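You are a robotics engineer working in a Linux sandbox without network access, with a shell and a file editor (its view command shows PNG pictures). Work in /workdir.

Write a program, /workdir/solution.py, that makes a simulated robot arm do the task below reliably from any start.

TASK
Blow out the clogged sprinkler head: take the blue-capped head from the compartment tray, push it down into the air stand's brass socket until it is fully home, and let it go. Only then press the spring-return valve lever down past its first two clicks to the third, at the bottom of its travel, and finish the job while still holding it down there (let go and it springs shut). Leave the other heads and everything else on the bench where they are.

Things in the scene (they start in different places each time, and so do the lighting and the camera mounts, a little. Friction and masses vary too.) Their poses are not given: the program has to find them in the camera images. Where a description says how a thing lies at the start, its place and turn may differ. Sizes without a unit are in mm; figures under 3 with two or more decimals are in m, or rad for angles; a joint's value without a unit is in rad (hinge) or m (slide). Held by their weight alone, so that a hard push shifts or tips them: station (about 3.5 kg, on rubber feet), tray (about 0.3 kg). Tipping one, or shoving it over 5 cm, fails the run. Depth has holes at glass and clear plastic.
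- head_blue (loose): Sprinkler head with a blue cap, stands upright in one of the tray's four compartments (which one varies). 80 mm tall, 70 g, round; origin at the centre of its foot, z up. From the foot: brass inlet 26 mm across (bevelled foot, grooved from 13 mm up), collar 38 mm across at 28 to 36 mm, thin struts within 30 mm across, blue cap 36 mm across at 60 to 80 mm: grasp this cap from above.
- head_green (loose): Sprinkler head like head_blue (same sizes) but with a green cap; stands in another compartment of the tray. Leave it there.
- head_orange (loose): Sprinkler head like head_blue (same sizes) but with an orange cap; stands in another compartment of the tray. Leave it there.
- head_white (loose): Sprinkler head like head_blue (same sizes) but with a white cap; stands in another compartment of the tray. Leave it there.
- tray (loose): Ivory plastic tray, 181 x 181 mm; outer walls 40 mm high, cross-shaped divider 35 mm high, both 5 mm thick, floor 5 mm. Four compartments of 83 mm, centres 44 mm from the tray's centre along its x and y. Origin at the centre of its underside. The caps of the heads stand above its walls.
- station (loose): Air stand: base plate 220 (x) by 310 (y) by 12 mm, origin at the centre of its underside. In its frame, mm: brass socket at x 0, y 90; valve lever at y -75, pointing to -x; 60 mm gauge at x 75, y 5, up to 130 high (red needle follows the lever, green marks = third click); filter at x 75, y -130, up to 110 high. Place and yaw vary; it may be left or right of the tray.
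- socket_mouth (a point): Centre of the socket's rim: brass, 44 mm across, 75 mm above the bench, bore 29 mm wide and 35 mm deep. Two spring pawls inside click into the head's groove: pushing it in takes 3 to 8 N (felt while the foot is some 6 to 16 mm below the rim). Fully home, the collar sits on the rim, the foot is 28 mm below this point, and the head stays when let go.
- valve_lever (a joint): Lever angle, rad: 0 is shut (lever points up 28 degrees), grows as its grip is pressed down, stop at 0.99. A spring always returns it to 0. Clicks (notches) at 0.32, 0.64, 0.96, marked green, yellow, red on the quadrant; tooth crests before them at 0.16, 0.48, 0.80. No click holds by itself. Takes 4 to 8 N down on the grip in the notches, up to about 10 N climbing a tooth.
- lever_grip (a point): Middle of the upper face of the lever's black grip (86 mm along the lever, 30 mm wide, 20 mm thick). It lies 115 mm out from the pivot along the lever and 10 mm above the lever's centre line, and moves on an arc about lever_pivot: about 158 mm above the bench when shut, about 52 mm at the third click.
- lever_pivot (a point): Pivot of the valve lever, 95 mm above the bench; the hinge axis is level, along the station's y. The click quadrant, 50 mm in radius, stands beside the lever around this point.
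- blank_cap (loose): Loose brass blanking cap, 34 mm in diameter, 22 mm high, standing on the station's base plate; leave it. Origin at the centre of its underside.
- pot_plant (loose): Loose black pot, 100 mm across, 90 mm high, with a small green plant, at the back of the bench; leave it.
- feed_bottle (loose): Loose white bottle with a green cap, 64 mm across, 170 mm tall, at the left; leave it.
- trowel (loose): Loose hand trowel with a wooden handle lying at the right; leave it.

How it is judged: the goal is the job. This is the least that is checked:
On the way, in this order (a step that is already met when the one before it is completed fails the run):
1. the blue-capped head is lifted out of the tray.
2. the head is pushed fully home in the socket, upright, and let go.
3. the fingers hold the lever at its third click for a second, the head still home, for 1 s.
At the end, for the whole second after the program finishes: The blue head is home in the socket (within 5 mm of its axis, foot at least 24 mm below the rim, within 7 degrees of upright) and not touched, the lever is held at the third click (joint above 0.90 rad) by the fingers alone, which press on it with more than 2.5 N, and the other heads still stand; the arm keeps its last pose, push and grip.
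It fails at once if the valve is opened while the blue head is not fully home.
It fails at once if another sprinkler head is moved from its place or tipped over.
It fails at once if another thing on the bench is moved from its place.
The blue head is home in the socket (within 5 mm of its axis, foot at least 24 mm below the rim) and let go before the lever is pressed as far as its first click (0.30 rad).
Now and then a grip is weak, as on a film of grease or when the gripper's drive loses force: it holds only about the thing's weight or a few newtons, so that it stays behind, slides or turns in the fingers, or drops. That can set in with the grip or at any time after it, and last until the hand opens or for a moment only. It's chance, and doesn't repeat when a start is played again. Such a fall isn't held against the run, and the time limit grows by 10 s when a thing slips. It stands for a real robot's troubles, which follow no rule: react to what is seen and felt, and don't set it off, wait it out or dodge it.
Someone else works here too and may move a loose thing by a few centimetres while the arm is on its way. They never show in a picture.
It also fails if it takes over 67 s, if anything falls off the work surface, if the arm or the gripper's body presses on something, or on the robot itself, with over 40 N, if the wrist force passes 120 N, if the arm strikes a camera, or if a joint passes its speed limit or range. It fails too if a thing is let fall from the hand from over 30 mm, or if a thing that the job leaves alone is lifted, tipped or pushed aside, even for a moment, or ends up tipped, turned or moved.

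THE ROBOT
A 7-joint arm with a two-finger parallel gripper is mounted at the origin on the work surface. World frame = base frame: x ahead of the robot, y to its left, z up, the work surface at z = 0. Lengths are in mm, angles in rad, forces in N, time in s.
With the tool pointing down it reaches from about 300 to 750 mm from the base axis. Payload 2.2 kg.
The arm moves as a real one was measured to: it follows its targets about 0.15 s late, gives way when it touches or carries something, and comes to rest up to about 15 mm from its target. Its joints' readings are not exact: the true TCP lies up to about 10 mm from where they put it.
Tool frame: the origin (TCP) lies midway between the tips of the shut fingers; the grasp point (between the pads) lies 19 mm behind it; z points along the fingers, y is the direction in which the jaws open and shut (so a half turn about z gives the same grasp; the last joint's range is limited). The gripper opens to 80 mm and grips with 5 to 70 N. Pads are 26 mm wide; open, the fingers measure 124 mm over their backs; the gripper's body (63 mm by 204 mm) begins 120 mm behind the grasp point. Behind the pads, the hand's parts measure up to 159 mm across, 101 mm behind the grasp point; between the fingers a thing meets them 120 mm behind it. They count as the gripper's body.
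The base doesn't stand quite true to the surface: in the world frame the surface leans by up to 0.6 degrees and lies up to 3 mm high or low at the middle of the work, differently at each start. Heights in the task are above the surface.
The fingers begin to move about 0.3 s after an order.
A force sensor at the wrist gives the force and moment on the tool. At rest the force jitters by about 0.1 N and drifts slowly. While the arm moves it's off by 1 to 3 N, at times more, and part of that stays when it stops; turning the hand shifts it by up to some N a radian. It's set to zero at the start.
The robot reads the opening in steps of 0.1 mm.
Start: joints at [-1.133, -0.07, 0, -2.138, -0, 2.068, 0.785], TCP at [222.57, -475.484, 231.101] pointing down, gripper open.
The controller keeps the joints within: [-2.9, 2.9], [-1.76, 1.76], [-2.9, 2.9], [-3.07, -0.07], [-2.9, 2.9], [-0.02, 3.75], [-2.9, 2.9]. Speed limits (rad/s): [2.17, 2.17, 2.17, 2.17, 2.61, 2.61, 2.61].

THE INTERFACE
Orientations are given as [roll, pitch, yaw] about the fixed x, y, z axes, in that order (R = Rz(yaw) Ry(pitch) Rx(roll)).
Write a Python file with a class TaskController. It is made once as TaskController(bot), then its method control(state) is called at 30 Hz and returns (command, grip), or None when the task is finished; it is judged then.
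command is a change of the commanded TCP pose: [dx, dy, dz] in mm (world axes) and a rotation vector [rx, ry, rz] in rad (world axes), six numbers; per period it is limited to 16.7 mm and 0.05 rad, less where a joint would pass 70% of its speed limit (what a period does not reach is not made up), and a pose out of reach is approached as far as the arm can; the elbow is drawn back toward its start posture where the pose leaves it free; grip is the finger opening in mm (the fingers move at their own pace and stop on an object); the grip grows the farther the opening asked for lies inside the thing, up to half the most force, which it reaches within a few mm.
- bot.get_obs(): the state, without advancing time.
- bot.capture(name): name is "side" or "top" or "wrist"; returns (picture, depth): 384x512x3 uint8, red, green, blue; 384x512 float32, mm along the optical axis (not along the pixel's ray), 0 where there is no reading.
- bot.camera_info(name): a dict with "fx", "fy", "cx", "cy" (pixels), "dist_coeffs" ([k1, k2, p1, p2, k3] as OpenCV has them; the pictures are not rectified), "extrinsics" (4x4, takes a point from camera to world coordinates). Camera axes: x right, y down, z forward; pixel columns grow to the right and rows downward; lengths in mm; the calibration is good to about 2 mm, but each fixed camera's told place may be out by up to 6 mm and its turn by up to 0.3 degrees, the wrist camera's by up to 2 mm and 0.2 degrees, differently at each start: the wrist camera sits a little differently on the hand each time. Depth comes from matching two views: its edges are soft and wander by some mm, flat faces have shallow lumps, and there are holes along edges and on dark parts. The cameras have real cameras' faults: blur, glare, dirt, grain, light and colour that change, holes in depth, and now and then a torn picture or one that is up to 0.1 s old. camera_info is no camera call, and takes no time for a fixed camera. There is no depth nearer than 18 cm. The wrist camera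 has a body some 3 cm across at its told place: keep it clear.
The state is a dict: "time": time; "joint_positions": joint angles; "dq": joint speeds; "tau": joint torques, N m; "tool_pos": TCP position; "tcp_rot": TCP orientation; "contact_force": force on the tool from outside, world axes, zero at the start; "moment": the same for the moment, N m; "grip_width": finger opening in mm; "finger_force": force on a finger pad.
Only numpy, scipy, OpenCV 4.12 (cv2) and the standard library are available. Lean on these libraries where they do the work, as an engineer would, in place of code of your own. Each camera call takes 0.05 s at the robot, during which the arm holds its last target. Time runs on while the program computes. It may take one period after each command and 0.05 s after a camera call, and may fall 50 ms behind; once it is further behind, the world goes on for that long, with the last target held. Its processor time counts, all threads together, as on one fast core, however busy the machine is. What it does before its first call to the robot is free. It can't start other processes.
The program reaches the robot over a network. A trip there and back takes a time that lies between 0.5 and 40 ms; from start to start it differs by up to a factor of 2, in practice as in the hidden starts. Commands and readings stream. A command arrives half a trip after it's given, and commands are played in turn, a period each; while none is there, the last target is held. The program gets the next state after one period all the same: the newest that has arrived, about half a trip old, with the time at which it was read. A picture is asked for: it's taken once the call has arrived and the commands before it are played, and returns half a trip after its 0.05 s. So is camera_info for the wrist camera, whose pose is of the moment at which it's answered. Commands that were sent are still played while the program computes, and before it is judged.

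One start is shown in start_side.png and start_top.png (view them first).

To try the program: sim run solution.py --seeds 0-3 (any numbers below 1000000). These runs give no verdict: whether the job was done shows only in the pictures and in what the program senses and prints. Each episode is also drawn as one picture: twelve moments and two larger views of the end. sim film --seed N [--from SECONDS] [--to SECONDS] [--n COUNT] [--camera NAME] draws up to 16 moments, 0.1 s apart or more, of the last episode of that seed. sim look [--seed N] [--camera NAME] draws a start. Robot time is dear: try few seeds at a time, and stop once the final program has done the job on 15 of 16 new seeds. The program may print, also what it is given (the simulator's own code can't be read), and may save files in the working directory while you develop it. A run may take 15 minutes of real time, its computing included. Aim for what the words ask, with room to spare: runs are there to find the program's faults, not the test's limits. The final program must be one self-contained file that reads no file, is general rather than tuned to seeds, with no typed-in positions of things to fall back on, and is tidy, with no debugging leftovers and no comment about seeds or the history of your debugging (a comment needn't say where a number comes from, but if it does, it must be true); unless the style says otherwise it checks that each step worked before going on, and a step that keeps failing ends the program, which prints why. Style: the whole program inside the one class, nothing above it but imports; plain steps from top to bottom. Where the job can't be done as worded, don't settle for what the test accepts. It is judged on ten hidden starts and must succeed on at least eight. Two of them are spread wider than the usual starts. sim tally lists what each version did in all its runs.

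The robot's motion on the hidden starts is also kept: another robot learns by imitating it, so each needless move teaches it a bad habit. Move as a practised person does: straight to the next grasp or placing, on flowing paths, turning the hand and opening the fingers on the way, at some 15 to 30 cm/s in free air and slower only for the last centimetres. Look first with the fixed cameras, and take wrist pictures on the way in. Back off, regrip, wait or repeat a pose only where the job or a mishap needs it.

```bash
cd /workdir; ls -la; sim --help; sim run --help; sim film --help; sim look --help; nproc
```

View /workdir/start_side.png

View /workdir/start_top.png

```text
total 568
drwxr-xr-x  3 agent agent   4096 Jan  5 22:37 .
drwxr-xr-x 23 root  root    4096 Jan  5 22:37 ..
drwxr-xr-x  2 agent agent   4096 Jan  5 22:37 pics
-rw-r--r--  1 agent agent 296817 Jan  1  1970 start_side.png
-rw-r--r--  1 agent agent 269672 Jan  1  1970 start_top.png
usage: sim [-h] {run,look,film,tally} ...

positional arguments:
  {run,look,film,tally}

options:
  -h, --help            show this help message and exit
usage: sim run [-h] [--seeds SEEDS] [--film] program

positional arguments:
  program

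options:
  -h, --help     show this help message and exit
  --seeds SEEDS
  --film
usage: sim film [-h] [--seed SEED] [--from START] [--to STOP] [--n N]
                [--camera CAMERA]

options:
  -h, --help       show this help message and exit
  --seed SEED
  --from START
  --to STOP
  --n N
  --camera CAMERA
usage: sim look [-h] [--seed SEED] [--camera CAMERA]

options:
  -h, --help       show this help message and exit
  --seed SEED
  --camera CAMERA
4
```

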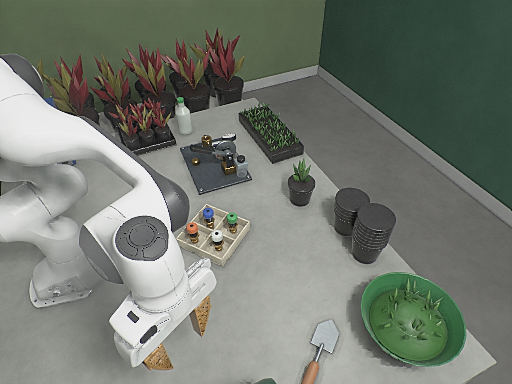

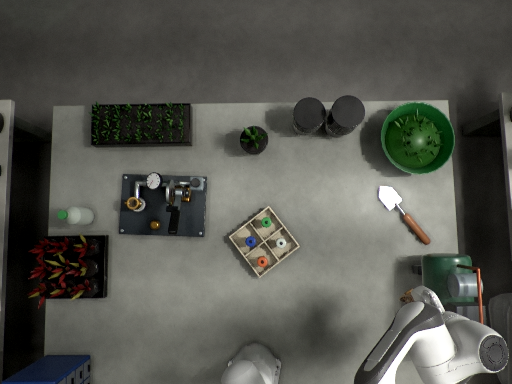

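```bash
cd /workdir; mkdir -p d; cat > probe.py <<'E'
import numpy as np, pickle, os, glob
class TaskController:
    def __init__(s,bot):
        s.bot=bot
    def control(s,st):
        D={'st':st}
        for n in ('top','side','wrist'):
            D[n]=(s.bot.capture(n),s.bot.camera_info(n))
        D['top2']=(s.bot.capture('top'),s.bot.camera_info('top'))
        k='%.3f'%D['top'][1]['extrinsics'][0][3]
        pickle.dump(D,open('d/p_%s.pkl'%k,'wb'))
        print(k)
        if len(glob.glob('d/*'))<3:
            print(st)
            for n in ('top','side','wrist'): print(D[n][1])
        return None
E
sim run probe.py --seeds 0-7; ls d pics; python3 -c "import matplotlib; print('mpl')"
```

```text
seed 0: ran (1.52 s)
  peaks (forces smoothed over 0.04 s; joint_speed as a share of its limit): {'wrist_N': 0.06, 'joint_speed': 0.0}
  printed:
    471.479
seed 1: ran (1.51 s)
  peaks (forces smoothed over 0.04 s; joint_speed as a share of its limit): {'wrist_N': 0.07, 'joint_speed': 0.0}
  printed:
    464.061
seed 2: ran (1.52 s)
  peaks (forces smoothed over 0.04 s; joint_speed as a share of its limit): {'wrist_N': 0.05, 'joint_speed': 0.0}
  printed:
    461.729
seed 3: ran (1.51 s)
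  peaks (forces smoothed over 0.04 s; joint_speed as a share of its limit): {'wrist_N': 0.05, 'joint_speed': 0.0}
  printed:
    464.738
    {'time': 0.0, 'joint_positions': array([-1.13299094e+00, -6.68439679e-02, -2.63325811e-06, -2.13775329e+00,
            2.64157892e-05,  2.06801150e+00,  7.85009265e-01]), 'dq': array([ 1.97482850e-05,  6.65765828e-04, -5.27337767e-04, -6.74956849e-04,
            2.58849774e-05, -8.66882618e-04, -5.21780956e-05]), 'tau': array([-2.75579743e-01, -2.86159306e+01, -3.68405559e-01,  2.30424442e+01,
            5.67144605e-01,  2.50847871e+00, -2.67762066e-03]), 'tool_pos': array([ 222.5096795 , -475.3328777 ,  229.50973276]), 'tcp_rot': array([-3.14156932e+00,  2.89782629e-03, -1.13301543e+00]), 'contact_force': array([0., 0., 0.]), 'moment': array([-0.00145161, -0.002018  , -0.00308588]), 'finger_force': 0.0, 'grip_width': 80.514}
    {'fx': 370.9653333333333, 'fy': 371.09866666666665, 'cx': 257.036, 'cy': 191.57466666666667, 'dist_coeffs': array([ 8.700e-03, -5.664e-02, -3.500e-04,  8.000e-05,  3.764e-02]), 'extrinsics': array([[ 2.34597740e-02, -9.96183754e-01,  8.40688288e-02,
             4.64738055e+02],
           [-9.99673336e-01, -2.25223763e-02,  1.20815908e-02,
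            -2.56413944e+01],
           [-1.01420547e-02, -8.43247979e-02, -9.96386706e-01,
             1.35463705e+03],
           [ 0.00000000e+00,  0.00000000e+00,  0.00000000e+00,
             1.00000000e+00]])}
    {'fx': 366.3306666666667, 'fy': 366.3306666666667, 'cx': 255.5, 'cy': 191.5, 'dist_coeffs': array([0., 0., 0., 0., 0.]), 'extrinsics': array([[ 8.99350170e-01, -2.95828446e-01,  3.21954660e-01,
             1.90837574e+02],
           [-4.36887379e-01, -6.37129535e-01,  6.34976672e-01,
            -8.03785944e+02],
           [ 1.72826607e-02, -7.11724305e-01, -7.02246270e-01,
             9.66643119e+02],
           [ 0.00000000e+00,  0.00000000e+00,  0.00000000e+00,
             1.00000000e+00]])}
    {'fx': 337.7066666666667, 'fy': 337.7066666666667, 'cx': 253.15333333333334, 'cy': 191.60666666666665, 'dist_coeffs': array([0.043, 0.   , 0.   , 0.   , 0.   ]), 'extrinsics': array([[-9.05995208e-01, -4.11026188e-01, -1.01144234e-01,
             2.63534498e+02],
           [-4.23287944e-01,  8.79748344e-01,  2.16495191e-01,
            -5.34473087e+02],
           [-3.72041258e-06,  2.38956740e-01, -9.71030214e-01,
             4.14979148e+02],
           [ 0.00000000e+00,  0.00000000e+00,  0.00000000e+00,
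             1.00000000e+00]])}
seed 4: ran (1.51 s)
  peaks (forces smoothed over 0.04 s; joint_speed as a share of its limit): {'wrist_N': 0.06, 'joint_speed': 0.0}
  printed:
    463.368
seed 5: ran (1.51 s)
  peaks (forces smoothed over 0.04 s; joint_speed as a share of its limit): {'wrist_N': 0.05, 'joint_speed': 0.0}
  printed:
    464.871
seed 6: ran (1.51 s)
  peaks (forces smoothed over 0.04 s; joint_speed as a share of its limit): {'wrist_N': 0.06, 'joint_speed': 0.0}
  printed:
    501.091
seed 7: ran (1.51 s)
  peaks (forces smoothed over 0.04 s; joint_speed as a share of its limit): {'wrist_N': 0.06, 'joint_speed': 0.0}
  printed:
    445.691
8 run
d:
p_445.691.pkl
p_461.729.pkl
p_463.368.pkl
p_464.061.pkl
p_464.738.pkl
p_464.871.pkl
p_471.479.pkl
p_501.091.pkl

pics:
Traceback (most recent call last):
  File "<string>", line 1, in <module>
    import matplotlib; print('mpl')
    ^^^^^^^^^^^^^^^^^
ModuleNotFoundError: No module named 'matplotlib'
```

```bash
cd /workdir; i=0; for k in 471.479 464.061 461.729 464.738 463.368 464.871 501.091 445.691; do mv d/p_$k.pkl d/s$i.pkl; i=$((i+1)); done
cat > lib.py <<'E'
import numpy as np, cv2, pickle
def cloud(dep,ci):
    K=np.array([[ci['fx'],0,ci['cx']],[0,ci['fy'],ci['cy']],[0,0,1]])
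    u,v=np.meshgrid(np.arange(512.),np.arange(384.))
    n=cv2.undistortPoints(np.stack([u,v],-1).reshape(-1,1,2),K,np.array(ci['dist_coeffs'])).reshape(384,512,2)
    P=np.dstack([n*dep[...,None],dep]);T=np.array(ci['extrinsics'])
    return P@T[:3,:3].T+T[:3,3]
E
cat > v.py <<'E'
from lib import *
R=[];
for s in range(8):
    D=pickle.load(open(f'd/s{s}.pkl','rb'))
    (im,dep),ci=D['top']
    R.append(im[...,::-1])
cv2.imwrite('a.png',np.vstack([np.hstack(R[:3]),np.hstack(R[3:6]),np.hstack(R[6:]+[D['wrist'][0][0][...,::-1]])]))
D=pickle.load(open(f'd/s0.pkl','rb'))
(im,dep),ci=D['top'];P=cloud(dep,ci)
h=cv2.applyColorMap(np.clip((P[...,2]+10)*1.4,0,255).astype('u1'),cv2.COLORMAP_TURBO);h[dep==0]=0
cv2.imwrite('b.png',cv2.resize(np.vstack([im[150:290,100:340,::-1],h[150:290,100:340]]),None,fx=5,fy=5,interpolation=cv2.INTER_CUBIC))
E
python3 v.py
```

View /workdir/a.png

View /workdir/b.png

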